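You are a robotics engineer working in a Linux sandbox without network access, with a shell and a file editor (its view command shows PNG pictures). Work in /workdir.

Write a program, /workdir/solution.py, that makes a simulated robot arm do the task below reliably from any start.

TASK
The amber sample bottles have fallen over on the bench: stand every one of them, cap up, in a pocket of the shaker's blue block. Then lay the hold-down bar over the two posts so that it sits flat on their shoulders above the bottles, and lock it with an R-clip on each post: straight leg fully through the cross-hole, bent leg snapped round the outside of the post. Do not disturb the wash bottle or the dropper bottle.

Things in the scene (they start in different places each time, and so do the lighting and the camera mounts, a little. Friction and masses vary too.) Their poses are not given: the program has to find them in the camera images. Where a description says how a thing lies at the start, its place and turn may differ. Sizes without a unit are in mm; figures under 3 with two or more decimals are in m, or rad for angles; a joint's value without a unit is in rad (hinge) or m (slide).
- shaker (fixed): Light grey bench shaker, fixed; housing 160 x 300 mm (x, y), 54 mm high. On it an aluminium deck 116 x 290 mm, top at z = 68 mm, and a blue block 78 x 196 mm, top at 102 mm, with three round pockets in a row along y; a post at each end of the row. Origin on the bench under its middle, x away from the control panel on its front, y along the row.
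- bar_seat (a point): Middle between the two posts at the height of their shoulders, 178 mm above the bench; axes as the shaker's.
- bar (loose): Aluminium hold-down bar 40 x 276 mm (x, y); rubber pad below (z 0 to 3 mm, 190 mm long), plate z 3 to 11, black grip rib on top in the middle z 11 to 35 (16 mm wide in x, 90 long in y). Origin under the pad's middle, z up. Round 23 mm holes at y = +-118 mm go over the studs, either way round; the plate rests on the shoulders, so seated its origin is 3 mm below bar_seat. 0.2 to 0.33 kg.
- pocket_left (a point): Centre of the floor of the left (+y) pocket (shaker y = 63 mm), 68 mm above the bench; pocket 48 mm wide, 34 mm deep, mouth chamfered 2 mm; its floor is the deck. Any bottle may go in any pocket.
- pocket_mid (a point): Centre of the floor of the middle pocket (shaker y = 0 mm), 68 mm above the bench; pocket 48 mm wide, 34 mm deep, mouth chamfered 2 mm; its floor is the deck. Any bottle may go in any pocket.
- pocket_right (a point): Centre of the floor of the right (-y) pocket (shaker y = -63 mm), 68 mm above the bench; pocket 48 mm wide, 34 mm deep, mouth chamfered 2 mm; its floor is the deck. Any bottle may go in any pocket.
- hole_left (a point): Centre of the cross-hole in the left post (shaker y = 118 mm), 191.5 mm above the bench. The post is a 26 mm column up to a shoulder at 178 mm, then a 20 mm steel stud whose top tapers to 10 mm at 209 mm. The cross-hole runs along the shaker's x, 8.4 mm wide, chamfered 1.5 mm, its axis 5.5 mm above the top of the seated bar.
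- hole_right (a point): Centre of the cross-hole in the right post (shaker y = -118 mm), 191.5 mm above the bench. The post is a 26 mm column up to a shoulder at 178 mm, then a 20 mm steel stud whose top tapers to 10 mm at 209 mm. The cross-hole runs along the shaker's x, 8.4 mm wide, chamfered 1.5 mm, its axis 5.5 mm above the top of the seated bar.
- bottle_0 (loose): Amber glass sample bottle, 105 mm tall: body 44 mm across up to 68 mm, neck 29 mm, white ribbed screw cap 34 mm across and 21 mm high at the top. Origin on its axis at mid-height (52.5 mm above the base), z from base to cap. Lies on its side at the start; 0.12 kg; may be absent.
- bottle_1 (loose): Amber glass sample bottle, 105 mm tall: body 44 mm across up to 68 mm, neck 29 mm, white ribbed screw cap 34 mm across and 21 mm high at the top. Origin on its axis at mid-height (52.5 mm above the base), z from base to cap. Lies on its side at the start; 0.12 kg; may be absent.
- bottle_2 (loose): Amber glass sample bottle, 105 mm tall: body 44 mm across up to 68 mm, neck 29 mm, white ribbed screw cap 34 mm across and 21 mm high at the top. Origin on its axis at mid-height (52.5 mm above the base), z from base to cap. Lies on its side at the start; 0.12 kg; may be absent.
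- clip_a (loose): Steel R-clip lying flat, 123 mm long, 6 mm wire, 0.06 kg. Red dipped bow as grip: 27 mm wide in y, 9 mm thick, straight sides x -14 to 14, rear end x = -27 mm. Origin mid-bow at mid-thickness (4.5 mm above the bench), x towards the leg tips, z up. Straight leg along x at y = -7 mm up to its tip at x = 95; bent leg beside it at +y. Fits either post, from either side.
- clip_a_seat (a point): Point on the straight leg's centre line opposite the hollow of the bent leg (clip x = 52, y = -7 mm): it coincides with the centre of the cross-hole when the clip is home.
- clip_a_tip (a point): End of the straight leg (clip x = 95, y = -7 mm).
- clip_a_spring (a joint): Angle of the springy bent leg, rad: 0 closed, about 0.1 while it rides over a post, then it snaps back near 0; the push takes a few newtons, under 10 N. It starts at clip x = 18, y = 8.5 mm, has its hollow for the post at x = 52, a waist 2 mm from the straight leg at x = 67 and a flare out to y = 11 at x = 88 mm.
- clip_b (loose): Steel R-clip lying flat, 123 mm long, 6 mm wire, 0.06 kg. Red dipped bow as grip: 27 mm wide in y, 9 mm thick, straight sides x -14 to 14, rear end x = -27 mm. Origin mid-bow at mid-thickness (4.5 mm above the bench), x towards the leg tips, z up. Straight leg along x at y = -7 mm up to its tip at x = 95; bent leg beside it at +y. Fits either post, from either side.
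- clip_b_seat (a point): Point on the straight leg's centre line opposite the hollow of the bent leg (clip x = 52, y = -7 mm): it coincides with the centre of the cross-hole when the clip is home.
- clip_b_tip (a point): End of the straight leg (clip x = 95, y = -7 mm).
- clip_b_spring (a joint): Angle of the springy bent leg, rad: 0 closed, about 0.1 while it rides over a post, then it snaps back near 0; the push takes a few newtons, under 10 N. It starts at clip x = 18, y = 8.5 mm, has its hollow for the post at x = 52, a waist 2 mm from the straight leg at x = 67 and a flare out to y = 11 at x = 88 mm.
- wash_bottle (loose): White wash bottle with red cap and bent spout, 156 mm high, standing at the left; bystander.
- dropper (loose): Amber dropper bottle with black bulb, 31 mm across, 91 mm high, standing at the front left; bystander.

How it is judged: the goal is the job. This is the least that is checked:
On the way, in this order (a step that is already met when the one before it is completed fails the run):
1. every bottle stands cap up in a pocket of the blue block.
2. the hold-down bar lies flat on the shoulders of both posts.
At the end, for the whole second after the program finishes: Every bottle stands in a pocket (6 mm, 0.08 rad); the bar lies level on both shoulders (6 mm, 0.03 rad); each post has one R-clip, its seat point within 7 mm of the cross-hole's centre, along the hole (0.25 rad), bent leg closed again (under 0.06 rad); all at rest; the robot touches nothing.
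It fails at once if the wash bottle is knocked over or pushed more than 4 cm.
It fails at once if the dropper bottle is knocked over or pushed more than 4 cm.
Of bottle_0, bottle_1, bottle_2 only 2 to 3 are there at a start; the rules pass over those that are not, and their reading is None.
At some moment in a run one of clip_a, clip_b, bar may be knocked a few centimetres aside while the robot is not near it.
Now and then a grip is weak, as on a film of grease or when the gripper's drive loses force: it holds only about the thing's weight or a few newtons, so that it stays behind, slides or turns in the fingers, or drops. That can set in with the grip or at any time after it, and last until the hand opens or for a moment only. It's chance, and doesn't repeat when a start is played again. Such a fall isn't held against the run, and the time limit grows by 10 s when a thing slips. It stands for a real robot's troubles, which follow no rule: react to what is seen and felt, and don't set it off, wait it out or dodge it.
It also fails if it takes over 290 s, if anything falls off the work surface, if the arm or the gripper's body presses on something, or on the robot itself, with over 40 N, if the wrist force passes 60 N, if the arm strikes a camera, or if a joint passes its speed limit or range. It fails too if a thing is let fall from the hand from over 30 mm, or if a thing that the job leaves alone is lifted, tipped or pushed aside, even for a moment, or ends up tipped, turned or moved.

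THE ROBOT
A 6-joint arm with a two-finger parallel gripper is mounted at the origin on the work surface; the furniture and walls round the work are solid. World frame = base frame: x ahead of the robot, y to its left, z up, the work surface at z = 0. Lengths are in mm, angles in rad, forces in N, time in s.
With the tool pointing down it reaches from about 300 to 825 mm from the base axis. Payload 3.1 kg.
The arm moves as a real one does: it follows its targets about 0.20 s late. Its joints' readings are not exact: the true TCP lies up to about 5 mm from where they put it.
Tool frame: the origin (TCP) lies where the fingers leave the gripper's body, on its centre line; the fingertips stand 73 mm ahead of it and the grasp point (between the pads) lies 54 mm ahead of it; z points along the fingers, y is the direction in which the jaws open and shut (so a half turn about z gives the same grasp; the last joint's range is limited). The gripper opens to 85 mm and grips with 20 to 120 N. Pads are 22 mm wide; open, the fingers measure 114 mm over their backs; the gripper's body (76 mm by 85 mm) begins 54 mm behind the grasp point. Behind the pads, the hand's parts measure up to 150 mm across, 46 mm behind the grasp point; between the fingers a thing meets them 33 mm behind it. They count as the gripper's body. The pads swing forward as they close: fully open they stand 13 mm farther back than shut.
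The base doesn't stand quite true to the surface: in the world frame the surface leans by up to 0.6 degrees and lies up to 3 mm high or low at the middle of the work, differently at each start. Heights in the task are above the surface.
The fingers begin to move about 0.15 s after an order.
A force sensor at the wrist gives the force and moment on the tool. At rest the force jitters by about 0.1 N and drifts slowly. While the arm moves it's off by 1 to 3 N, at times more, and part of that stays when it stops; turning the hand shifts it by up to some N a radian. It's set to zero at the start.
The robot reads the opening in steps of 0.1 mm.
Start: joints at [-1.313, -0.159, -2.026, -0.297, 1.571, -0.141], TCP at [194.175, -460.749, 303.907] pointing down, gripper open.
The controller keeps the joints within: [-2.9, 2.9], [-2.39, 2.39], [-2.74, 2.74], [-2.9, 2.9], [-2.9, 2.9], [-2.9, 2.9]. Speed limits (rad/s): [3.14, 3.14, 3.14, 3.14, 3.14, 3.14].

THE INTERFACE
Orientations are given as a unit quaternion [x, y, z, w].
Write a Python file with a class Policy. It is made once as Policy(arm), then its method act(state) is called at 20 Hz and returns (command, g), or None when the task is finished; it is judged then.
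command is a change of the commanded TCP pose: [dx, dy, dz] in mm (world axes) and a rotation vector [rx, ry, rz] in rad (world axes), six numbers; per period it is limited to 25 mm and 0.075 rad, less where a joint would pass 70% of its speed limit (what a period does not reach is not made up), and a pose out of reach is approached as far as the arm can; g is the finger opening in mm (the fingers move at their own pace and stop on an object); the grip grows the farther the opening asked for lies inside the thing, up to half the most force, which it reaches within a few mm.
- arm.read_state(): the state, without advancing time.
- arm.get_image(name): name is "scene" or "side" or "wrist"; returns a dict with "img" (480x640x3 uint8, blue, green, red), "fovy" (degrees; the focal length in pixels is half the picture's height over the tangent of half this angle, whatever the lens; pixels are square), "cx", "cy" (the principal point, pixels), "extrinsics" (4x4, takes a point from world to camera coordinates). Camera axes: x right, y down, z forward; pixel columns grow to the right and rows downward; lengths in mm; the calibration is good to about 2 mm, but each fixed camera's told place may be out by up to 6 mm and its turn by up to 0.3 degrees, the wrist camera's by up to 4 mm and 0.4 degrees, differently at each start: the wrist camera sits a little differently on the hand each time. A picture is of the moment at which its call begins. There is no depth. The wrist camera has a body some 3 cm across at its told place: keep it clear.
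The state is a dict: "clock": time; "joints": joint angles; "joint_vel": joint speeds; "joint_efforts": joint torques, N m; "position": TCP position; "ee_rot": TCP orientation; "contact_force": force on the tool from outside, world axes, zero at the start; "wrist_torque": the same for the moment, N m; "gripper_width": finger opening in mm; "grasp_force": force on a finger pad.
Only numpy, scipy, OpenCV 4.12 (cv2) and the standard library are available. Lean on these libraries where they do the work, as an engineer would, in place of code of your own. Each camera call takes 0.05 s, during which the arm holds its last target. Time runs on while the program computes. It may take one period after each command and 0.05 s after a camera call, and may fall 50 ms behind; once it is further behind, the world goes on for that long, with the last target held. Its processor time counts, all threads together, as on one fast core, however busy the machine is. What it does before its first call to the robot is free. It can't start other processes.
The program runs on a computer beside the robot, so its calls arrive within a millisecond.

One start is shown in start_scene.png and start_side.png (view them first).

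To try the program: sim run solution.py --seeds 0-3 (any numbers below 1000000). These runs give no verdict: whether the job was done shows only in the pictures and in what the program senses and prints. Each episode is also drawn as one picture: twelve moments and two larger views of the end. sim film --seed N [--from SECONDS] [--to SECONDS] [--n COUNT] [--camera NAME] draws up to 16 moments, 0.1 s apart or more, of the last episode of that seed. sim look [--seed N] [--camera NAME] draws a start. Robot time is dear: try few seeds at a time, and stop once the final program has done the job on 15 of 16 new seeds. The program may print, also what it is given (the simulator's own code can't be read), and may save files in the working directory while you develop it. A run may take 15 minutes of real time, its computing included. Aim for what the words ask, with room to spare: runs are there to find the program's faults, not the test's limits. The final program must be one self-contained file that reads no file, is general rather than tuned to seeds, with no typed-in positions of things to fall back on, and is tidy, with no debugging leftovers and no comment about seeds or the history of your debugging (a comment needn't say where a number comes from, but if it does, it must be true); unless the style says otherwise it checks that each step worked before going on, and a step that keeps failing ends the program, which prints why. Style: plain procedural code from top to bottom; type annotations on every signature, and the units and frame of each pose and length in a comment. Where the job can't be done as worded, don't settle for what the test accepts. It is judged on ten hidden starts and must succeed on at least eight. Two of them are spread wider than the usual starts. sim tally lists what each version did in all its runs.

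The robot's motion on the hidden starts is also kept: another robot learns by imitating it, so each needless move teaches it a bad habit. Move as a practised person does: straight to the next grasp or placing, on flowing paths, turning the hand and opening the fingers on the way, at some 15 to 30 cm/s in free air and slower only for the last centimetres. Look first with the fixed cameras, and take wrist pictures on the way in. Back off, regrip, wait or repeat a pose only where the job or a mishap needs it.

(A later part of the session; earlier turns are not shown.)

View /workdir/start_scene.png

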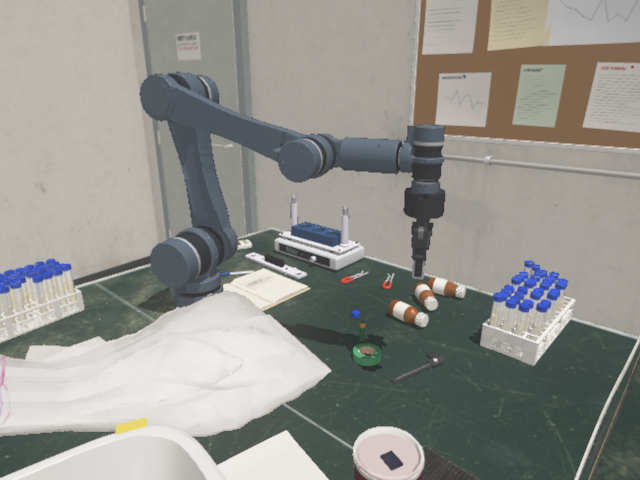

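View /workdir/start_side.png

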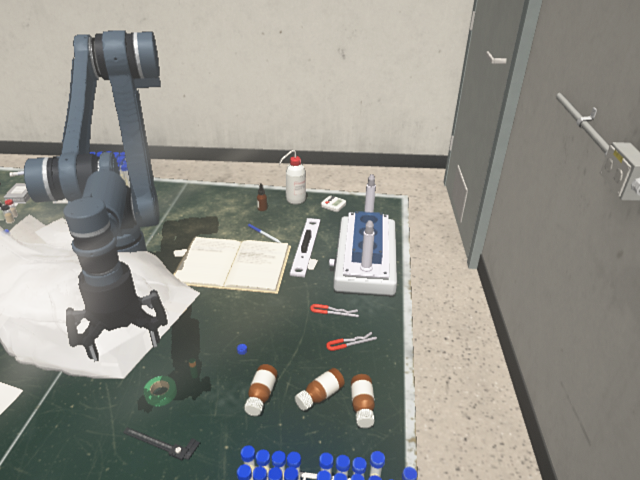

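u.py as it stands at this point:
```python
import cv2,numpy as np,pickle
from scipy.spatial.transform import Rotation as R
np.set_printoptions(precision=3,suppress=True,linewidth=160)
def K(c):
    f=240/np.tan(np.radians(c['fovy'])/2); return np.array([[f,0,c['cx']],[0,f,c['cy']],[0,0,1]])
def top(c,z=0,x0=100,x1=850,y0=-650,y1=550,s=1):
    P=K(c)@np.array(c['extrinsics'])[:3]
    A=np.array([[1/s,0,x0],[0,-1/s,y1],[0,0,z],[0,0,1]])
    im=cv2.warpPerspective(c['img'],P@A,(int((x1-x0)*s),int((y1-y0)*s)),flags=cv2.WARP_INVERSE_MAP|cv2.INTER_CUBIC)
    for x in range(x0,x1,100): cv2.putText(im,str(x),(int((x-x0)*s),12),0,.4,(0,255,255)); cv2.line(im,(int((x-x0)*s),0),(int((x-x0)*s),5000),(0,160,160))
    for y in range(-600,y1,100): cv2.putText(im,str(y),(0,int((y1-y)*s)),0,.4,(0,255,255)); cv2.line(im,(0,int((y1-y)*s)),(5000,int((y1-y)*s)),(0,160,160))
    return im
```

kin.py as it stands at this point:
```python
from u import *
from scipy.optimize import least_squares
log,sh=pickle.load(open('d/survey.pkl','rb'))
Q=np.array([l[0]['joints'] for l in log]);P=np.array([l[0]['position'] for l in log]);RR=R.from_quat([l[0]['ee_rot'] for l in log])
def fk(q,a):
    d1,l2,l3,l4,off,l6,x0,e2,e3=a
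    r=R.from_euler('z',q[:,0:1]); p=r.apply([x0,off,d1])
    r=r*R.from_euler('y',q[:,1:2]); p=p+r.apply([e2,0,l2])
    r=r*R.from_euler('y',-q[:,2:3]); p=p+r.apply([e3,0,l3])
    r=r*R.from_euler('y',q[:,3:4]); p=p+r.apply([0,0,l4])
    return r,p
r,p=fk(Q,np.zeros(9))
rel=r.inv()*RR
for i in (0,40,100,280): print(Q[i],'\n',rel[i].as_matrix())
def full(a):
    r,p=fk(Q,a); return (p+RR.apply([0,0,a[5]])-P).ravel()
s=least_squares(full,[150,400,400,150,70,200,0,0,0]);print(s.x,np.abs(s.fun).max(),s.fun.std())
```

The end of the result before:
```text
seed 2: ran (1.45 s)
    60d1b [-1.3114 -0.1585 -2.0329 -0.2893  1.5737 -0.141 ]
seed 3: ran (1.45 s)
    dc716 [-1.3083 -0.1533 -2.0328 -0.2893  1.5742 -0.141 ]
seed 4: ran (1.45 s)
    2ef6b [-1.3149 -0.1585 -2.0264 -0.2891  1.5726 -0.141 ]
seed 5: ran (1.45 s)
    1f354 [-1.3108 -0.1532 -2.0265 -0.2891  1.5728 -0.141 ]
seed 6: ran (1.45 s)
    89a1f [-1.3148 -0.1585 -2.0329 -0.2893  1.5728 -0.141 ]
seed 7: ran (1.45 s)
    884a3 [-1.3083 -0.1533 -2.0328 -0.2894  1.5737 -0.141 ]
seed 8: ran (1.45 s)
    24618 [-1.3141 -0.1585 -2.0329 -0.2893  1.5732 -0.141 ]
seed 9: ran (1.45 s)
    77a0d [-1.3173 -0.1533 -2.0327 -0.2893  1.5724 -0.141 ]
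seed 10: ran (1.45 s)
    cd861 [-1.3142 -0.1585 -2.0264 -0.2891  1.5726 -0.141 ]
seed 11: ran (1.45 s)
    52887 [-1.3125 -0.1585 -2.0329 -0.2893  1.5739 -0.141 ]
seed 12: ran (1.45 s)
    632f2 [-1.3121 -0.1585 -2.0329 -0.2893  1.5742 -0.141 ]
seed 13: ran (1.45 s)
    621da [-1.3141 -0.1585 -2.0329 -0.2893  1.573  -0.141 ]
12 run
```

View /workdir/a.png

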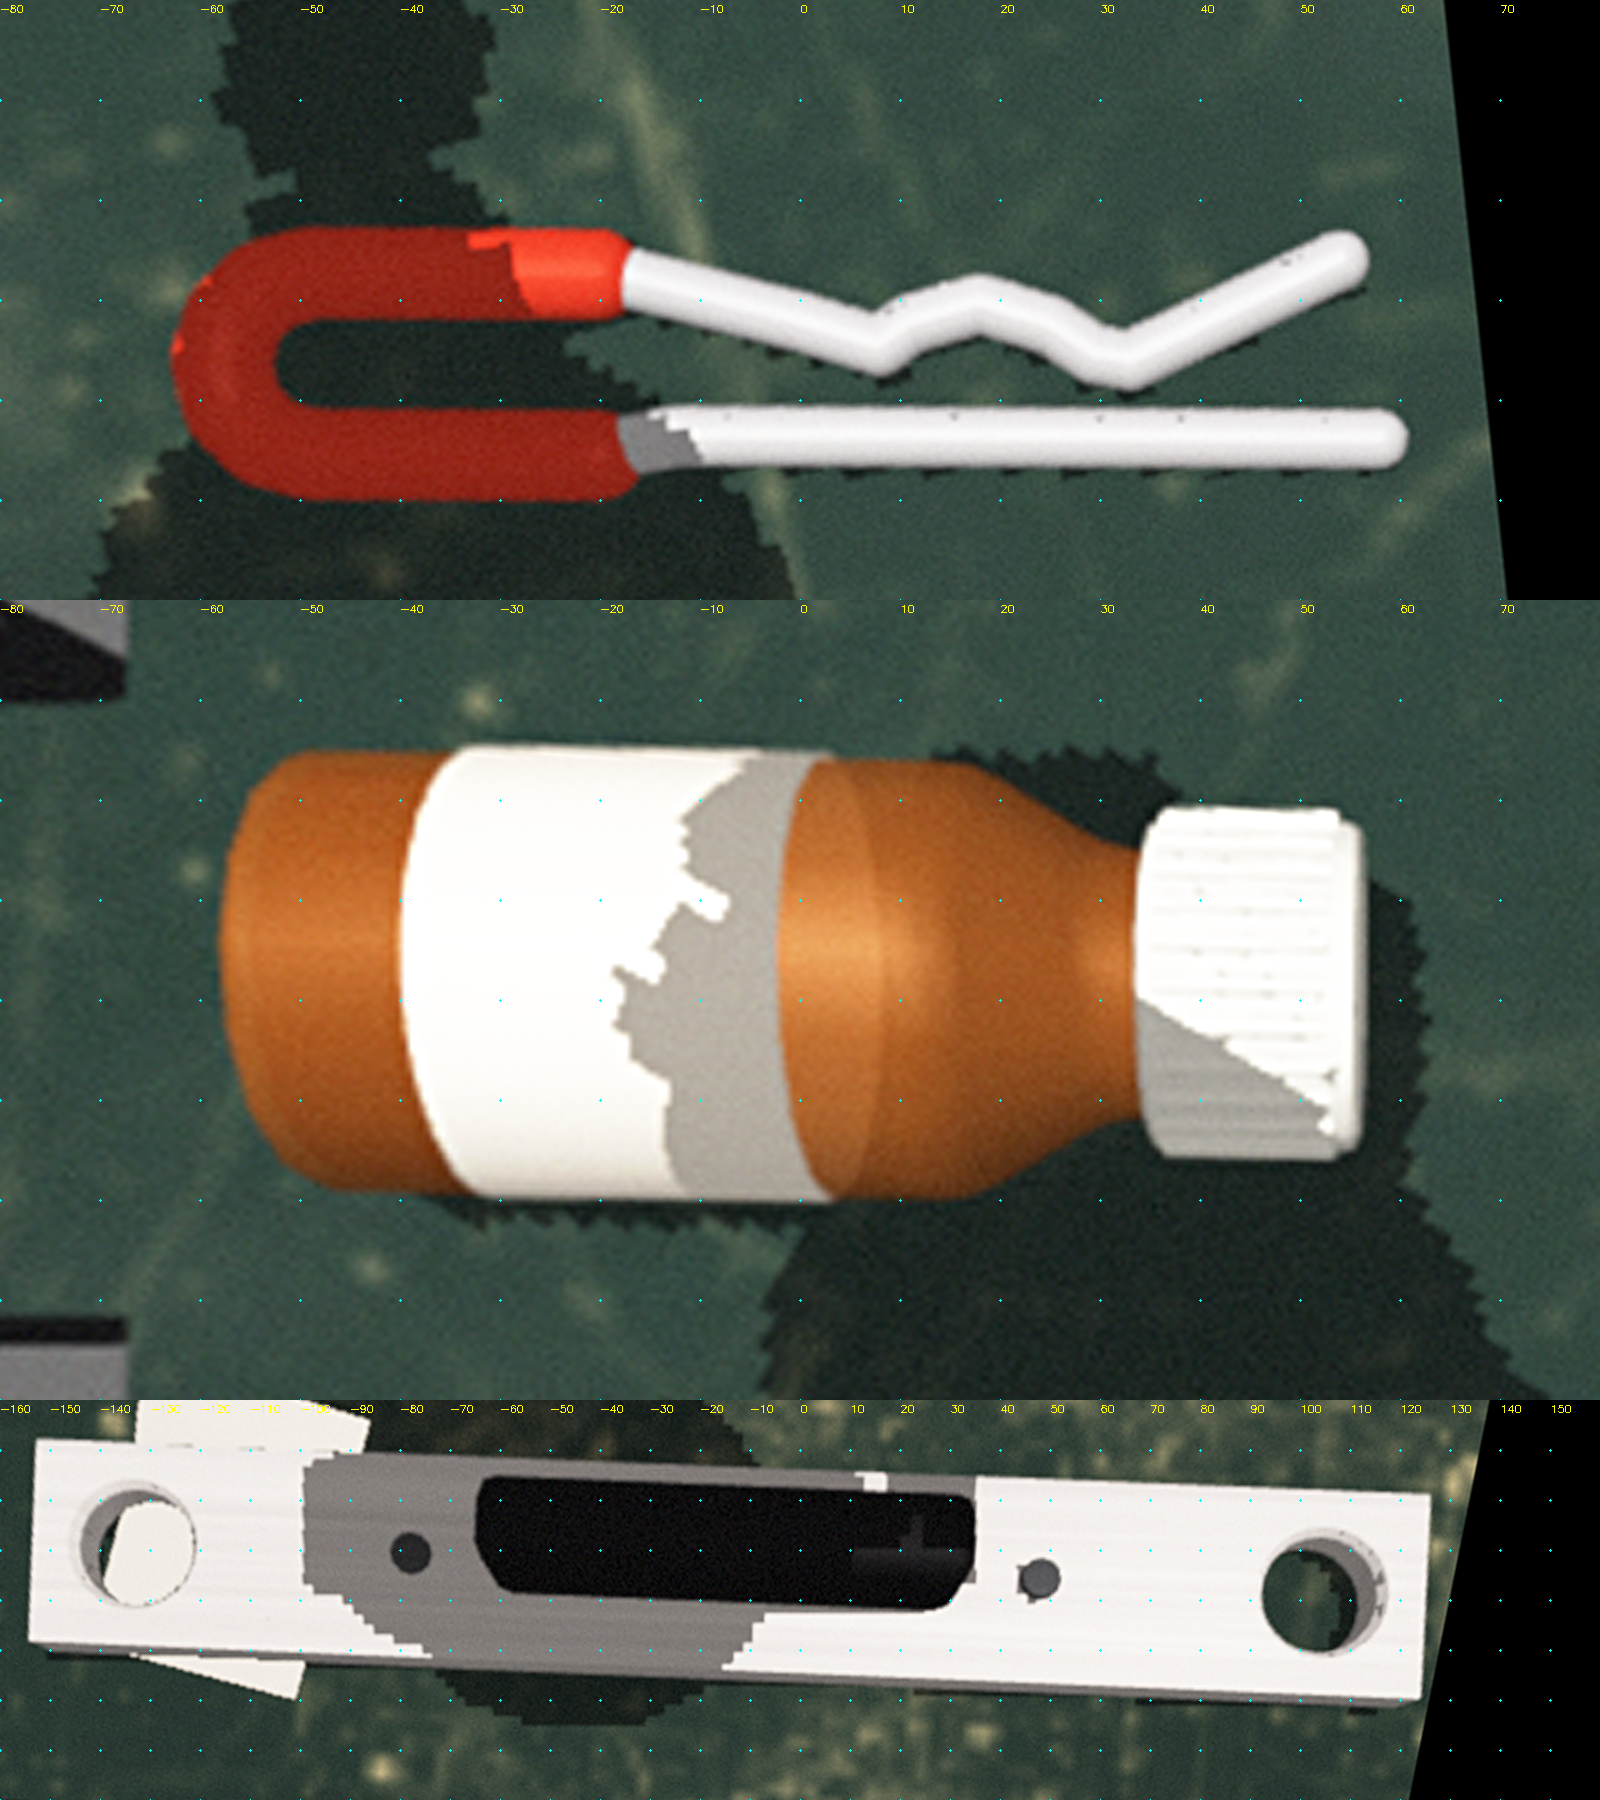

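```bash
cd /workdir; cat > p1.py <<'E'
"""Load the shaker: stand the bottles in its block, lay the bar on its posts, lock it with two clips.

Lengths are in mm, angles in rad, forces in N and times in s throughout.
A "pose" is a 4x4 matrix that takes a thing's own frame to the world frame, unless its comment says otherwise.
A "stance" is the hand's [x, y, z, yaw, tilt, roll]: the grasp point in the world frame, the heading of the
camera's side of the hand, the swing of the fingers from straight down towards that side, and the sideways lean.
"""
from collections.abc import Callable, Generator, Sequence
from dataclasses import dataclass, field
from typing import Any

import cv2
import numpy as np
from scipy.spatial.transform import Rotation

cv2.setNumThreads(1)
Array = np.ndarray
X, Y, Z = np.eye(3)

# ---------------------------------------------------------------- the robot

PERIOD = 0.05  # s
START_JOINTS = np.array([-1.313, -0.159, -2.026, -0.297, 1.571, -0.141])  # rad
SHOULDER_HEIGHT, UPPER_ARM, FOREARM, WRIST_LINK = 234.23, 338.05, 356.35, 207.65  # mm, fitted to the readings
SIDE_OFFSET, WRIST_TO_TCP = 70.29, 159.91  # mm, fitted to the readings
TCP_TO_GRASP = 54.0  # mm along the fingers
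CAMERA_IN_HAND = np.array([84.0, 19.0, -124.0])  # mm, hand frame: the tool's axes at the grasp point

# ---------------------------------------------------------------- the things, each in its own frame (mm)

POCKET_YS = (63.0, 0.0, -63.0)
POST_YS = (118.0, -118.0)
DECK_Z, BLOCK_Z, SHOULDER_Z, HOLE_Z, STUD_Z = 68.0, 102.0, 178.0, 191.5, 209.0
BOTTLE_RADIUS, CAP_RADIUS = 22.0, 17.0  # the bottle's frame is at the middle of its base, z towards the cap
CLIP_SEAT = np.array([52.0, -7.0, 0.0])
CLIP_TIP = np.array([95.0, -7.0, 0.0])
CLIP_BOW = [(14, 9), (-13.7, 9), (-18.2, 7.8), (-21.5, 4.5), (-22.7, 0), (-21.5, -4.5), (-18.2, -7.8), (-13.7, -9), (14, -9)]
CLIP_BENT_LEG = [(19, 8.2), (43, 2), (52.5, 5.9), (67, 0.5), (88, 10.6)]


# ================================================================ geometry

def pose_at(position: Sequence[float], yaw: float = 0.0, pitch: float = 0.0, roll: float = 0.0) -> Array:
    """Pose from a position (mm) and turns about z, the new y and the new x (rad)."""
    pose = np.eye(4)
    pose[:3, :3] = Rotation.from_euler("ZYX", [yaw, pitch, roll]).as_matrix()
    pose[:3, 3] = position
    return pose


def carry_points(pose: Array, points: Any) -> Array:
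    """Points (mm) of a thing's frame, expressed in the frame its pose is given in."""
    return np.asarray(points, float) @ pose[:3, :3].T + pose[:3, 3]


def heading(direction: Array) -> float:
    """Angle (rad) of a direction about the vertical."""
    return float(np.arctan2(direction[1], direction[0]))


def wrap(angle: Any) -> Any:
    """The same angle (rad) within -pi..pi."""
    return (angle + np.pi) % (2 * np.pi) - np.pi


def turn_between(a: Array, b: Array) -> Array:
    """Rotation vector (rad, world axes) that takes pose a to pose b."""
    return Rotation.from_matrix(b[:3, :3] @ a[:3, :3].T).as_rotvec()


def box_corners(xs: Sequence[float], ys: Sequence[float], zs: Sequence[float]) -> Array:
    """All combinations of the given coordinates, as points (mm)."""
    return np.array([(x, y, z) for x in xs for y in ys for z in zs], float)


def ring_points(centre: Sequence[float], radius: float, count: int = 12) -> Array:
    """Points (mm) on a circle about the z direction."""
    angles = np.linspace(0, 2 * np.pi, count, endpoint=False)
    return np.asarray(centre, float) + radius * np.c_[np.cos(angles), np.sin(angles), 0 * angles]


def fingertip_reach(opening: float) -> float:
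    """How far (mm) the fingertips stand ahead of the grasp point at an opening (mm)."""
    return float(np.sqrt(57.15 ** 2 - (opening / 2 - 5.7) ** 2)) - 38.0


# ================================================================ vision

AMBER, RED, BLUE, PALE, DARK, GREY = range(6)


@dataclass
class View:
    image: Array  # blue, green, red
    lens: Array  # 3x3 camera matrix, pixels
    camera: Array  # pose of the camera
    hidden: Array  # 1 on pixels where something known is in the way
    hand: Array  # pose of the hand frame when the picture was taken


@dataclass
class Shape:
    outline: Callable[[Array], Array]  # from the eye's place (mm, own frame) to the edges it sees
    probes: Array  # rows of a surface point (mm, own frame) and its colour; the first one anchors a search


def ramp(value: Array, low: float, high: float) -> Array:
    return np.clip((value - low) / (high - low), 0, 1)


def colour_match(pixels: Array, colour: int) -> Array:
    """How well (0..1) pixels match one of the colours; hues are ratios, so shadows don't change them."""
    blue, green, red = np.moveaxis(pixels.astype(np.float32), -1, 0)
    total = blue + green + red + 20
    if colour == BLUE:
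        return ramp((blue - green) / total, 0.05, 0.12) * ramp((blue - green) / total, 0.36, 0.30)
    warmth = (red - green) / total
    if colour == AMBER:
        return ramp(warmth, 0.06, 0.12) * ramp(warmth, 0.42, 0.34)
    if colour == RED:
        return ramp(warmth, 0.26, 0.38)
    if colour == PALE:
        return ramp(np.minimum(blue, red), 65, 100) * ramp(warmth, 0.12, 0.06)
    if colour == GREY:
        return ramp(np.minimum(blue, red), 35, 55) * ramp(np.abs(warmth), 0.06, 0.03)
    return ramp(total, 260, 170)


def project(view: View, points: Array) -> Array:
    """Pixels (column, row) of world points (mm)."""
    rays = (points - view.camera[:3, 3]) @ (view.camera[:3, :3] @ view.lens.T)
    return rays[..., :2] / np.maximum(rays[..., 2:], 1.0)


def back_project(view: View, pixels: Array, height: float) -> Array:
    """World points (mm) at a given z that the pixels (column, row) look at."""
    rays = np.c_[pixels, np.ones(len(pixels))] @ np.linalg.inv(view.lens).T @ view.camera[:3, :3].T
    eye = view.camera[:3, 3]
    return eye + rays * ((height - eye[2]) / np.minimum(rays[:, 2:], -1e-3))


def in_sight(view: View, pixels: Array) -> Array:
    """Whether each pixel lies in the picture and is not hidden."""
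    columns, rows = np.moveaxis(np.clip(np.rint(pixels), 0, (639, 479)).astype(int), -1, 0)
    return (columns > 2) & (columns < 637) & (rows > 2) & (rows < 477) & (view.hidden[rows, columns] == 0)


def masked(view: View, solids: Sequence[Array]) -> View:
    """The view with convex solids, each given by its corners (mm, world), marked as in the way."""
    hidden = view.hidden.copy()
    for corners in solids:
        hull = cv2.convexHull(np.clip(project(view, corners), -4000, 4000).astype(np.int32))
        cv2.fillConvexPoly(hidden, hull, 1)
    return View(view.image, view.lens, view.camera, hidden, view.hand)


# An edge is a row of: point, direction along it, direction out of its colour (all in the thing's frame), colour.

def edge_rows(points: Array, along: Array, outward: Array, colour: int) -> Array:
    return np.hstack([*np.broadcast_arrays(points, along, outward), np.full((len(points), 1), colour)])


def line_edges(a: Sequence[float], b: Sequence[float], outward: Array, colour: int, step: float) -> Array:
    """Edges every step (mm) of a straight line from a to b."""
    a, b = np.asarray(a, float), np.asarray(b, float)
    length = np.linalg.norm(b - a)
    count = max(int(length / step), 1)
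    return edge_rows(a + np.outer((np.arange(count) + 0.5) / count, b - a), (b - a) / length, outward, colour)


def ring_edges(centre: Sequence[float], radius: float, colour: int, count: int) -> Array:
    """Edges of a circle about z with its colour inside."""
    radial = ring_points((0, 0, 0), 1.0, count)
    return edge_rows(np.asarray(centre) + radius * radial, radial[:, [1, 0, 2]] * (-1, 1, 0), radial, colour)


def faces_eye(edges: Array, eye: Array) -> Array:
    """Whether the wall that each edge's outward direction is normal to faces the eye."""
    return np.sum((eye - edges[:, :3]) * edges[:, 6:9], axis=1) > 0


def tube_edges(a: Sequence[float], b: Sequence[float], radius: float, eye: Array, colour: int, step: float) -> Array:
    """The two sides of a cylinder from a to b, as seen from the eye."""
    axis = line_edges(a, b, Z, colour, step)
    along = axis[0, 3:6]
    toward = eye - axis[0, :3] - along * ((eye - axis[0, :3]) @ along)
    distance = max(np.linalg.norm(toward), radius + 1)
    cos = radius / distance
    across = np.cross(along, toward) / distance * np.sqrt(1 - cos ** 2)
    normals = [toward / distance * cos + side * across for side in (1, -1)]
    return np.vstack([edge_rows(axis[:, :3] + radius * normal, along, normal, colour) for normal in normals])


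def rectangle_edges(half_x: float, half_y: float, z: float, colour: int, step: float) -> Array:
    """Edges of a level rectangle about the origin, short of its corners."""
    x, y = half_x - 2, half_y - 2
    return np.vstack([line_edges((s * half_x, -y, z), (s * half_x, y, z), s * X, colour, step) for s in (1, -1)]
                     + [line_edges((-x, s * half_y, z), (x, s * half_y, z), s * Y, colour, step / 2) for s in (1, -1)])


def box_edges(half_x: float, half_y: float, low: float, high: float, eye: Array, colour: int, step: float) -> Array:
    """Silhouette of a box seen from above: the foot of the walls that face the eye, the top of the others."""
    top, foot = (rectangle_edges(half_x, half_y, z, colour, step) for z in (high, low))
    return np.where(faces_eye(top, eye)[:, None], foot, top)


def bottle_outline(eye: Array) -> Array:
    parts = [tube_edges((0, 0, low), (0, 0, high), radius, eye, colour, 3.0) for low, high, radius, colour in
             ((4, 16, 22.0, AMBER), (21, 52, 22.3, PALE), (57, 67, 22.0, AMBER), (87, 102, 17.2, PALE))]
    for z, radius, colour, way in ((1.0, 21.4, AMBER, -1), (18.0, 22.3, AMBER, 1), (54.0, 22.3, AMBER, -1),
                                   (84.5, 17.0, PALE, -1), (104.7, 16.3, PALE, 1)):
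        ring = ring_edges((0, 0, z), radius, colour, 32)
        if z in (1.0, 104.7) and (eye[2] - z) * way > 0:
            parts.append(ring[~faces_eye(ring, eye)])
        else:
            ring = ring[faces_eye(ring, eye)]
            ring[:, 6:9] = way * Z
            parts.append(ring)
    return np.vstack(parts)


def clip_outline(eye: Array) -> Array:
    parts = [tube_edges((25, -7, 0), (91, -7, 0), 3.0, eye, PALE, 3.0)]
    for wire, radius, colour in ((CLIP_BOW, 4.5, RED), (CLIP_BENT_LEG[:2], 3.0, PALE), (CLIP_BENT_LEG[3:], 3.0, PALE)):
        parts += [tube_edges((*a, 0), (*b, 0), radius, eye, colour, 3.0) for a, b in zip(wire, wire[1:])]
    tip = ring_edges((92, -7, 0), 3.0, PALE, 16)
    parts.append(tip[tip[:, 6] > 0.5])
    return np.vstack(parts)


def bar_outline(eye: Array) -> Array:
    plate = rectangle_edges(20, 138, 11, PALE, 8.0)
    parts = [plate[~faces_eye(plate, eye)], box_edges(8, 45, 11, 34, eye, DARK, 8.0)]
    for side in (1, -1):
        hole = ring_edges((0, side * 118, 11), 11.5, DARK, 16)
        parts += [hole[faces_eye(hole, eye)], ring_edges((0, side * 62, 11.5), 4.0, DARK, 12)]
    return np.vstack(parts)


def shaker_outline(eye: Array) -> Array:
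    parts = [box_edges(39, 98, DECK_Z, BLOCK_Z, eye, BLUE, 5.0)]
    for y in POCKET_YS:
        for z, other_z in ((DECK_Z, BLOCK_Z - 2), (BLOCK_Z - 2, DECK_Z)):
            rim = ring_edges((0, y, z), 24.0, BLUE, 24)
            crossing = eye + (rim[:, :3] - eye) * (other_z - eye[2]) / (z - eye[2])
            rim[:, 6:9] *= -1
            parts.append(rim[np.hypot(crossing[:, 0], crossing[:, 1] - y) < 23])
    parts += [ring_edges(screw, 4.0, DARK, 10) for screw in box_corners((48, -48), (135, -135), (DECK_Z + 1,))]
    return np.vstack(parts)


def probe_rows(*groups: tuple[Any, int]) -> Array:
    return np.vstack([np.c_[points, np.full(len(points), colour)] for points, colour in groups])


def lying_bottle_probes() -> Array:
    """Probes on the side of a bottle that is up (its -x side) when it lies."""
    def band(zs: Sequence[float], radius: float) -> Array:
        return np.array([(-radius * np.cos(a), radius * np.sin(a), z) for z in zs for a in (0, 0.6, -0.6)])
    return probe_rows((band((63, 58, 13, 6), 22), AMBER), (band((76,), 17), AMBER),
                      (band((23, 36, 49), 22), PALE), (band((89, 100), 17), PALE))


BOTTLE = Shape(bottle_outline, lying_bottle_probes())
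CLIP = Shape(clip_outline, probe_rows(
    (box_corners((0, -12, 12), (9, -9), (0,)), RED), ([(-22.5, 0, 0)], RED),
    (box_corners((26, 40, 55, 70, 80, 89), (-7,), (0,)), PALE), ([(28, 6, 0), (52, 5.5, 0), (80, 7, 0), (87, 10, 0)], PALE)))
BAR = Shape(bar_outline, probe_rows(
    (box_corners((0,), (0, 20, -20, 39, -39), (33,)), DARK),
    (box_corners((15, -15), (56, -56, 80, -80, 100, -100, 133, -133), (11,)), PALE)))
SHAKER = Shape(shaker_outline, probe_rows(
    (box_corners((-33, 33), (0, 30, -30, 60, -60, 83, -83), (BLOCK_Z,)), BLUE),
    (box_corners((-20, 20), (93, -93, 31, -31), (BLOCK_Z,)), BLUE),
    (box_corners((-30, 30), (135, -135), (DECK_Z,)), PALE)))


def probe_scores(view: View, shape: Shape, turns: Array, origins: Array) -> Array:
    """Share of the probes that show their colour, for each turn (3x3) and its origins (mm, world)."""
    points = origins[:, :, None] + (shape.probes[:, :3] @ turns.transpose(0, 2, 1))[:, None]
    pixels = project(view, points)
    seen = in_sight(view, pixels)
    columns, rows = np.moveaxis(np.clip(np.rint(pixels), 0, (639, 479)).astype(int), -1, 0)
    colours, scores = shape.probes[:, 3], []
    for colour in np.unique(colours):
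        own = colours == colour
        match = colour_match(view.image[rows[..., own], columns[..., own]], int(colour)) * seen[..., own]
        scores.append(match.sum(-1) / np.maximum(seen[..., own].sum(-1), 0.6 * own.sum()))
    return np.mean(scores, axis=0)


def search(view: View, shape: Shape, rest: Array, yaws: Array, grid: float,
           near: Array | None = None, within: float = 60.0) -> list[tuple[float, Array]]:
    """Scores and poses, best first, of the places where a thing shows that rests like the pose `rest`, turned
    by one of the yaws (rad) and moved over the bench; only `within` (mm) of `rest` if a point `near` is given."""
    anchor, colour = carry_points(rest, shape.probes[0, :3]), int(shape.probes[0, 3])
    if near is None:
        xs, ys = np.arange(200, 800, grid), np.arange(-600, 600, grid)
    else:
        xs, ys = (anchor[i] + np.arange(-within, within + 1, grid) for i in (0, 1))
    spots = np.stack(np.meshgrid(xs, ys, [anchor[2]]), -1).reshape(-1, 3)
    pixels = project(view, spots)
    seen = in_sight(view, pixels)
    columns, rows = np.rint(pixels[seen]).astype(int).T
    hits = colour_match(view.image[rows, columns], colour) > 0.5
    if colour == DARK:
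        hits &= view.image[rows, columns].max(-1) < 32
    spots = spots[seen][hits]
    turns = Rotation.from_rotvec(np.outer(yaws, Z)).as_matrix() @ rest[:3, :3]
    origins = spots[None] - (turns @ shape.probes[0, :3])[:, None]
    scores = probe_scores(view, shape, turns, origins)
    middles = origins + (turns @ shape.probes[:, :3].mean(0))[:, None]
    found = []
    while scores.size and scores.max() > 0.6:
        best = np.unravel_index(scores.argmax(), scores.shape)
        pose = np.eye(4)
        pose[:3, :3], pose[:3, 3] = turns[best[0]], origins[best]
        found.append((float(scores[best]), pose))
        scores[np.linalg.norm(middles - middles[best], axis=-1) < 35] = 0
    return found


def find_edges(view: View, pixels: Array, normals: Array, colours: Array, reach: int) -> Array:
    """Distance (pixels) along each normal to where its colour ends; nan if it doesn't within reach."""
    offsets = np.arange(-reach - 3, reach + 4)
    samples = (pixels[:, None] + offsets[None, :, None] * normals[:, None]).astype(np.float32)
    strip = cv2.remap(view.image, samples, None, cv2.INTER_LINEAR, borderMode=cv2.BORDER_REPLICATE).astype(np.float32)
    match = np.zeros(strip.shape[:2], np.float32)
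    for colour in np.unique(colours):
        match[colours == colour] = colour_match(strip[colours == colour], int(colour))
    drop = (match[:, 1:-5] + match[:, 2:-4] - match[:, 4:-2] - match[:, 5:-1]) / 2
    best = np.argmax(drop * (1 - 0.3 * np.abs(offsets[3:-3]) / reach), axis=1)
    rows = np.arange(len(pixels))
    window = best[:, None] + np.arange(6)
    change = np.sum(np.diff(strip, axis=1) ** 2, axis=2)[rows[:, None], window] + 1e-3
    distance = np.sum(change * (offsets[window] + 0.5), axis=1) / change.sum(axis=1)
    return np.where(drop[rows, best] > 0.4, distance, np.nan)


def fit(view: View, outline: Callable[[Array], Array], guess: Array, spread: Sequence[float],
        reaches: Sequence[int] = (12, 6, 3, 2)) -> tuple[Array, float]:
    """Pose that lays an outline on the picture's edges, and the share of its visible edges that then match.

    The spread says how far the guess may be out along (mm) and about (rad) the thing's own axes."""
    edges = outline(carry_points(np.linalg.inv(guess), view.camera[:3, 3]))
    spread, change, pose, share = np.asarray(spread, float), np.zeros(6), guess, 0.0
    for reach in reaches:
        points = carry_points(pose, edges[:, :3])
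        pixels = project(view, points)
        along, outward = (project(view, points + 0.1 * edges[:, i:i + 3] @ pose[:3, :3].T) - pixels for i in (3, 6))
        normals = along[:, ::-1] * (1, -1) / (np.linalg.norm(along, axis=1, keepdims=True) + 1e-9)
        normals *= np.sign(np.sum(normals * outward, axis=1, keepdims=True))
        seen = in_sight(view, pixels)
        if seen.sum() < 12:
            return guess, 0.0
        misses = find_edges(view, pixels[seen], normals[seen], edges[seen, 9], reach)
        used = np.flatnonzero(seen)[np.isfinite(misses)]
        misses, own = misses[np.isfinite(misses)], edges[used, :3]
        motions = np.stack([np.broadcast_to(a, own.shape) for a in (X, Y, Z)] + [np.cross(a, own) / 100 for a in (X, Y, Z)])
        shifts = project(view, points[used] + 0.1 * motions @ pose[:3, :3].T) - pixels[used]
        slopes = np.sum(shifts * normals[used], axis=2).T * np.repeat([10, 1000], 3) * spread
        step = np.zeros(6)
        for tolerance in (reach, reach / 2, reach / 4, reach / 4):
            weighted = slopes.T / (1 + ((misses - slopes @ step) / tolerance) ** 2) ** 2 / (reach / 2) ** 2
            step = np.linalg.solve(weighted @ slopes + np.eye(6), weighted @ misses - change)
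        change = change + step
        pose = guess @ pose_at((change * spread)[:3], *(change * spread)[:2:-1])
        share = np.sum(np.abs(misses - slopes @ step) < 1.2) / seen.sum()
    return pose, float(share)

E
cat > dbg.py <<'E'
from u import *
def draw(S,v,outline,pose,s=2,col=(0,255,0),im=None):
    if im is None:
        im=v.image.copy(); im[v.hidden>0]=im[v.hidden>0]//2+np.uint8([60,0,60]); im=cv2.resize(im,None,fx=s,fy=s,interpolation=cv2.INTER_CUBIC)
    e=outline(S.carry_points(np.linalg.inv(pose),v.camera[:3,3]))
    for p in S.project(v,S.carry_points(pose,e[:,:3])):
        if abs(p).max()<3000: cv2.circle(im,tuple(np.rint(((p+.5)*s-.5)*16).astype(int)),20,col,-1,cv2.LINE_AA,4)
    return im
def mk(S,c,st=None):
    H=np.eye(4)
    if st is not None:
        H[:3,:3]=R.from_quat(st['ee_rot']).as_matrix();H[:3,3]=st['position']+54*H[:3,2]
    return S.View(c['img'],K(c),np.linalg.inv(c['extrinsics']),np.zeros((480,640),np.uint8),H)
def show(p): return np.r_[p[:3,3],np.degrees(R.from_matrix(p[:3,:3]).as_euler('ZYX'))].round(2)
def grid(ims,n):
    ims=list(ims)+[ims[0]*0]*(-len(ims)%n)
    return np.vstack([np.hstack(ims[i:i+n]) for i in range(0,len(ims),n)])
E
cat > t1.py <<'E'
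from dbg import *
import p1 as S, time, glob
log,sh=pickle.load(open('d/survey.pkl','rb'))
W=[(mk(S,c,s),s) for n,s,c in sh if n=='wrist']
side=mk(S,sh[1][2])
t=time.time();f=S.search(side,S.SHAKER,np.eye(4),np.radians(np.arange(-45,46,3)),4);print(time.time()-t,[(a,show(b)) for a,b in f[:3]])
P=f[0][1]
ims=[]
for i in (7,8,9,10,11):
    v=W[i][0]
    f=S.search(v,S.SHAKER,P,np.radians([-4,-2,0,2,4]),3,P,25)
    g=f[0][1] if f else P
    if i==7: P=None
    t=time.time();p,q=S.fit(v,S.shaker_outline,g if P is None else P,[10,10,5,.005,.005,.05],(12,8,6,3,2,2));print(i,time.time()-t,show(p),q,[round(a,2) for a,b in f[:1]])
    if P is None: P=p.copy()
    ims.append(draw(S,v,S.shaker_outline,p))
cv2.imwrite('a.png',grid(ims[:4],2))
E
python3 t1.py
```

View /workdir/a.png

```text
0.411832332611084 [(0.863473805514249, array([608.28,  89.14,   0.  , -12.  ,   0.  ,   0.  ])), (0.8172820698131215, array([605., 140.,   0.,   0.,   0.,   0.])), (0.7816836833953857, array([600.28,  49.14,   0.  , -12.  ,   0.  ,   0.  ]))]
7 0.02612137794494629 [604.84 118.16   0.19  -6.77   0.15   0.05] 0.7956521739130434 [1.0]
8 0.025384902954101562 [604.14 118.18  -1.07  -6.62   0.12   0.26] 0.8706896551724138 [1.0]
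9 0.021103858947753906 [605.24 118.53   0.18  -6.78   0.22   0.13] 0.7931034482758621 [0.76]
10 0.022768259048461914 [604.54 116.83  -0.77  -6.8    0.23   0.01] 0.9186991869918699 [0.92]
11 0.025444746017456055 [605.83 116.52  -1.32  -6.74   0.17   0.15] 0.8318965517241379 [1.0]
```

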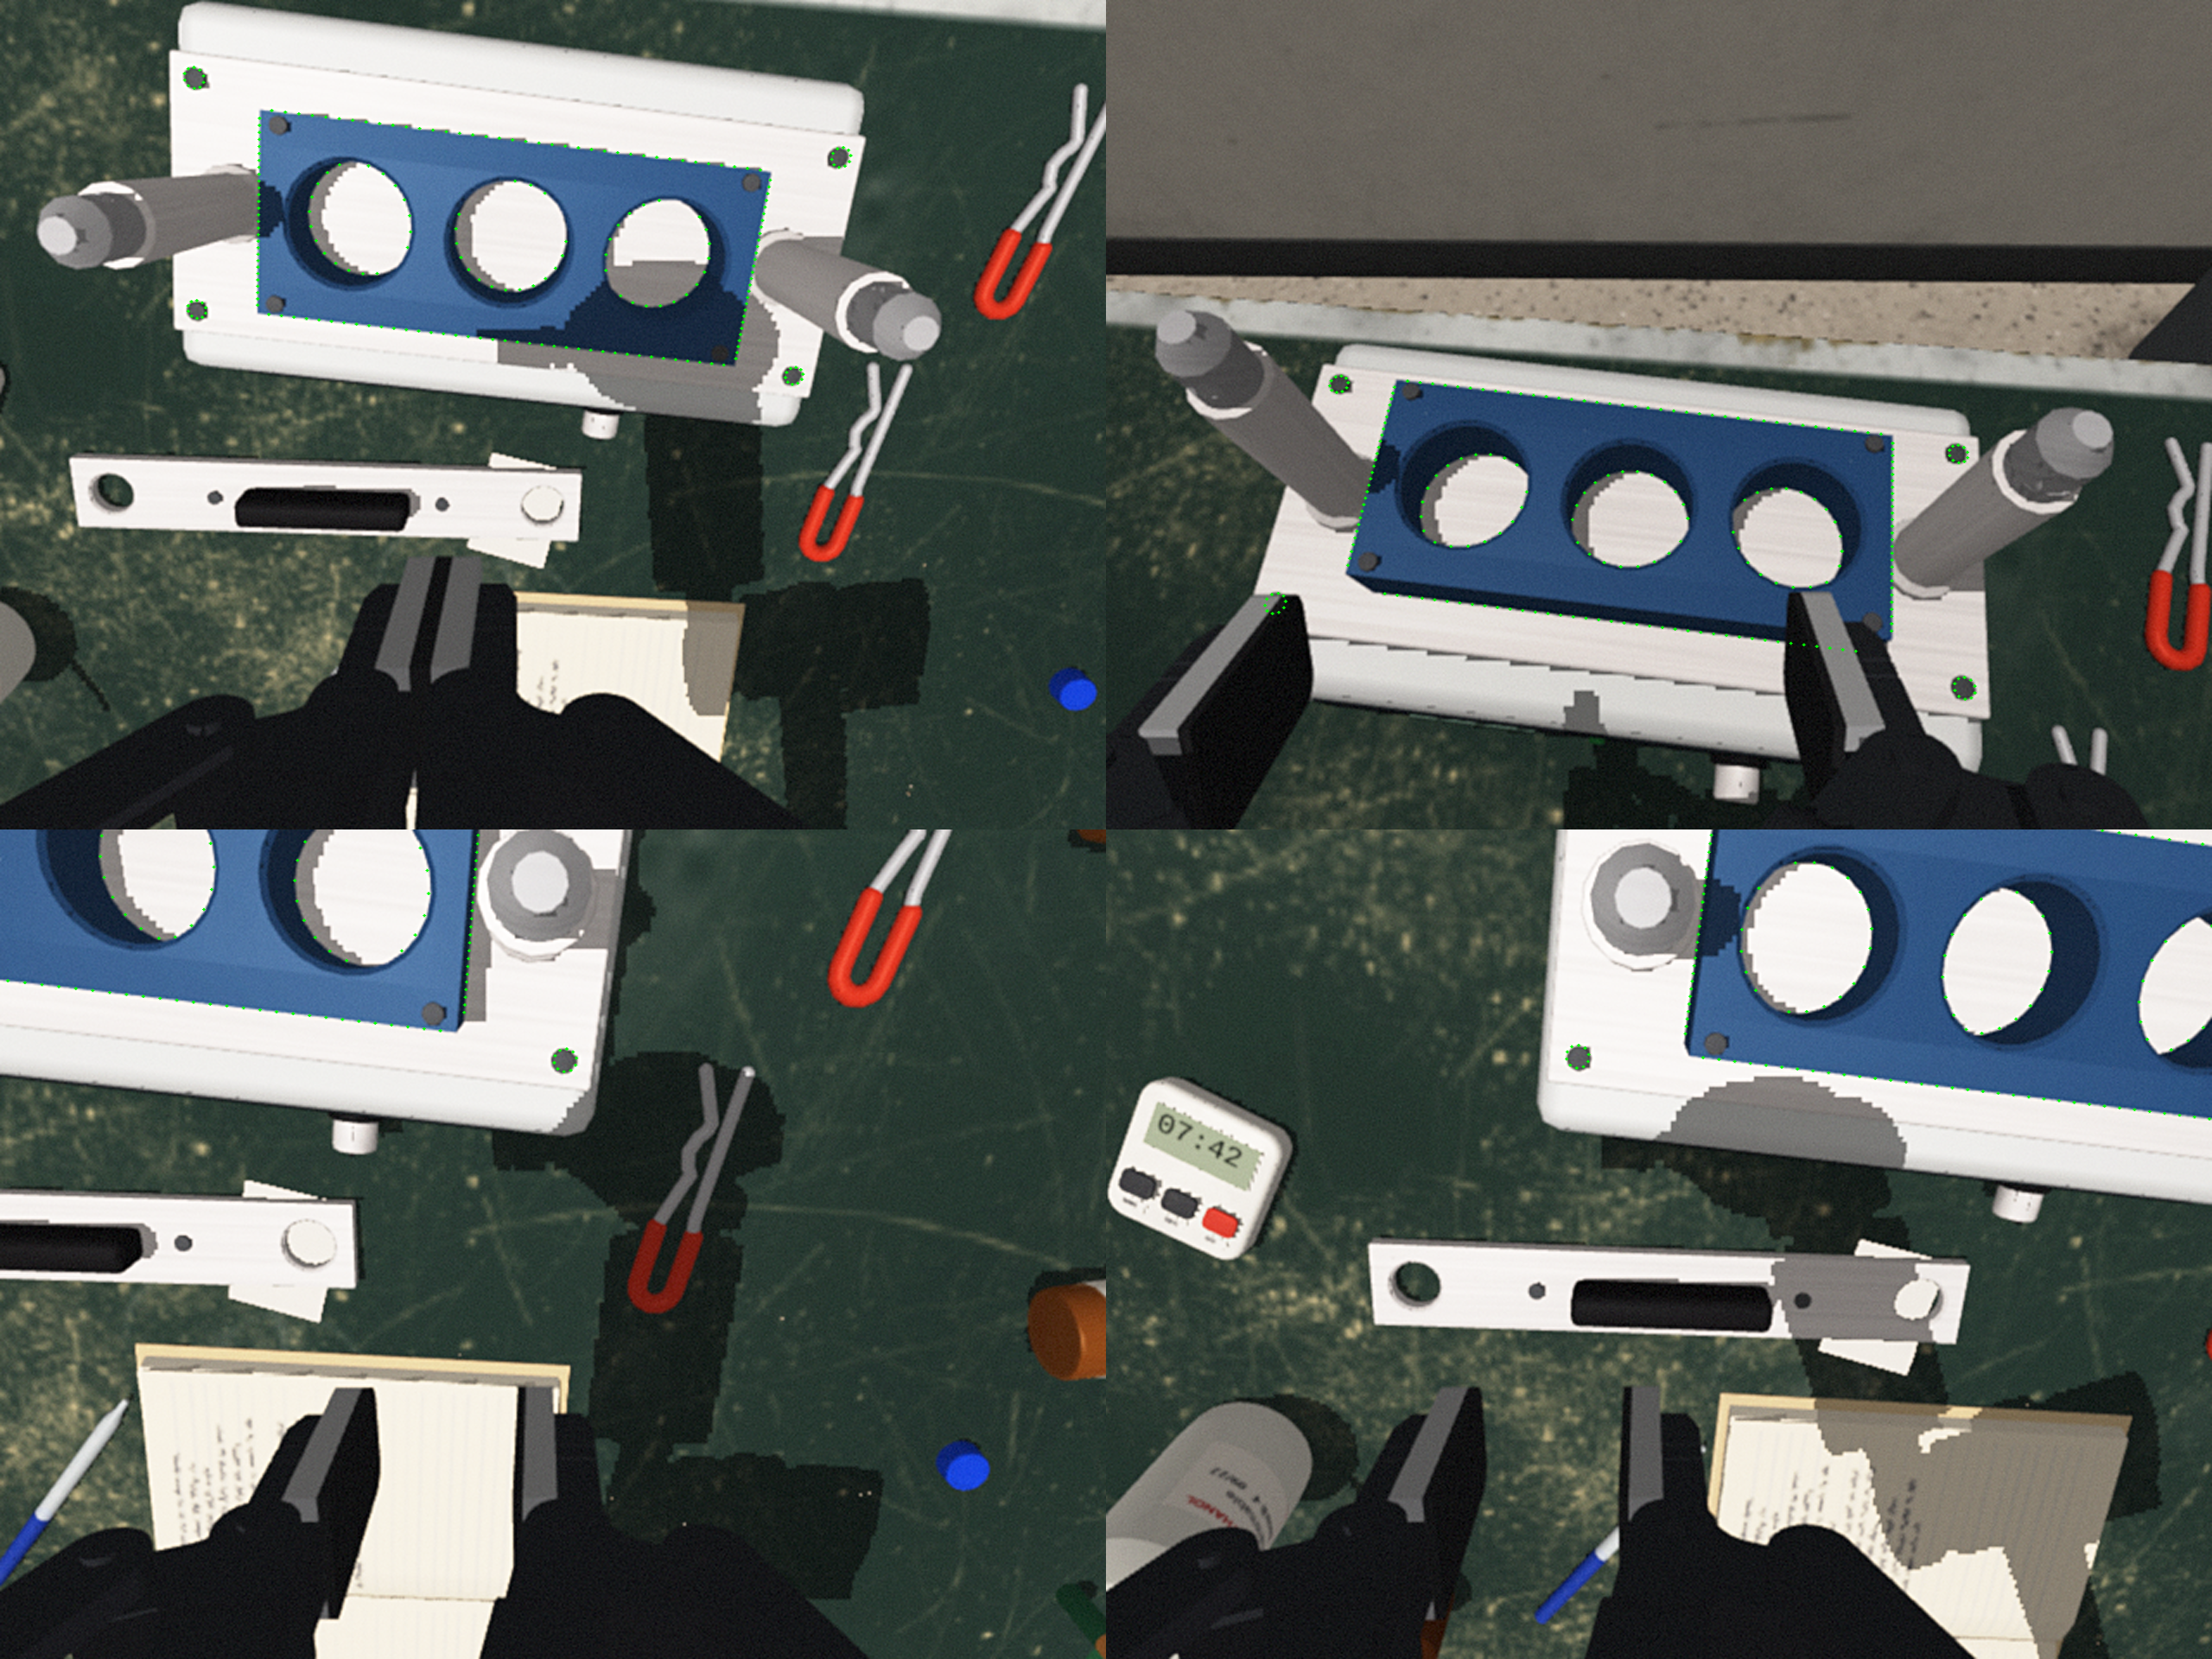

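```bash
cd /workdir; cat > t2.py <<'E'
from dbg import *
import p1 as S, time, glob
D=[pickle.load(open(f,'rb')) for f in sorted(glob.glob('d/s*.pkl')) if 'surv' not in f]
ims=[]
for d in D[:12]:
    im=d['side']['img'][160:480,220:450]
    o=np.zeros(im.shape)
    for c,col in ((S.PALE,(200,200,200)),(S.AMBER,(0,140,255)),(S.RED,(0,0,255)),(S.BLUE,(255,0,0))): o+=S.colour_match(im,c)[...,None]*col
    ims.append(np.hstack([im,o.clip(0,255).astype('uint8')]))
cv2.imwrite('a.png',grid(ims,4))
cv2.imwrite('b.png',grid([d['wrist']['img'][320:460,0:480] for d in D],3))
E
python3 t2.py
```

View /workdir/a.png

View /workdir/b.png

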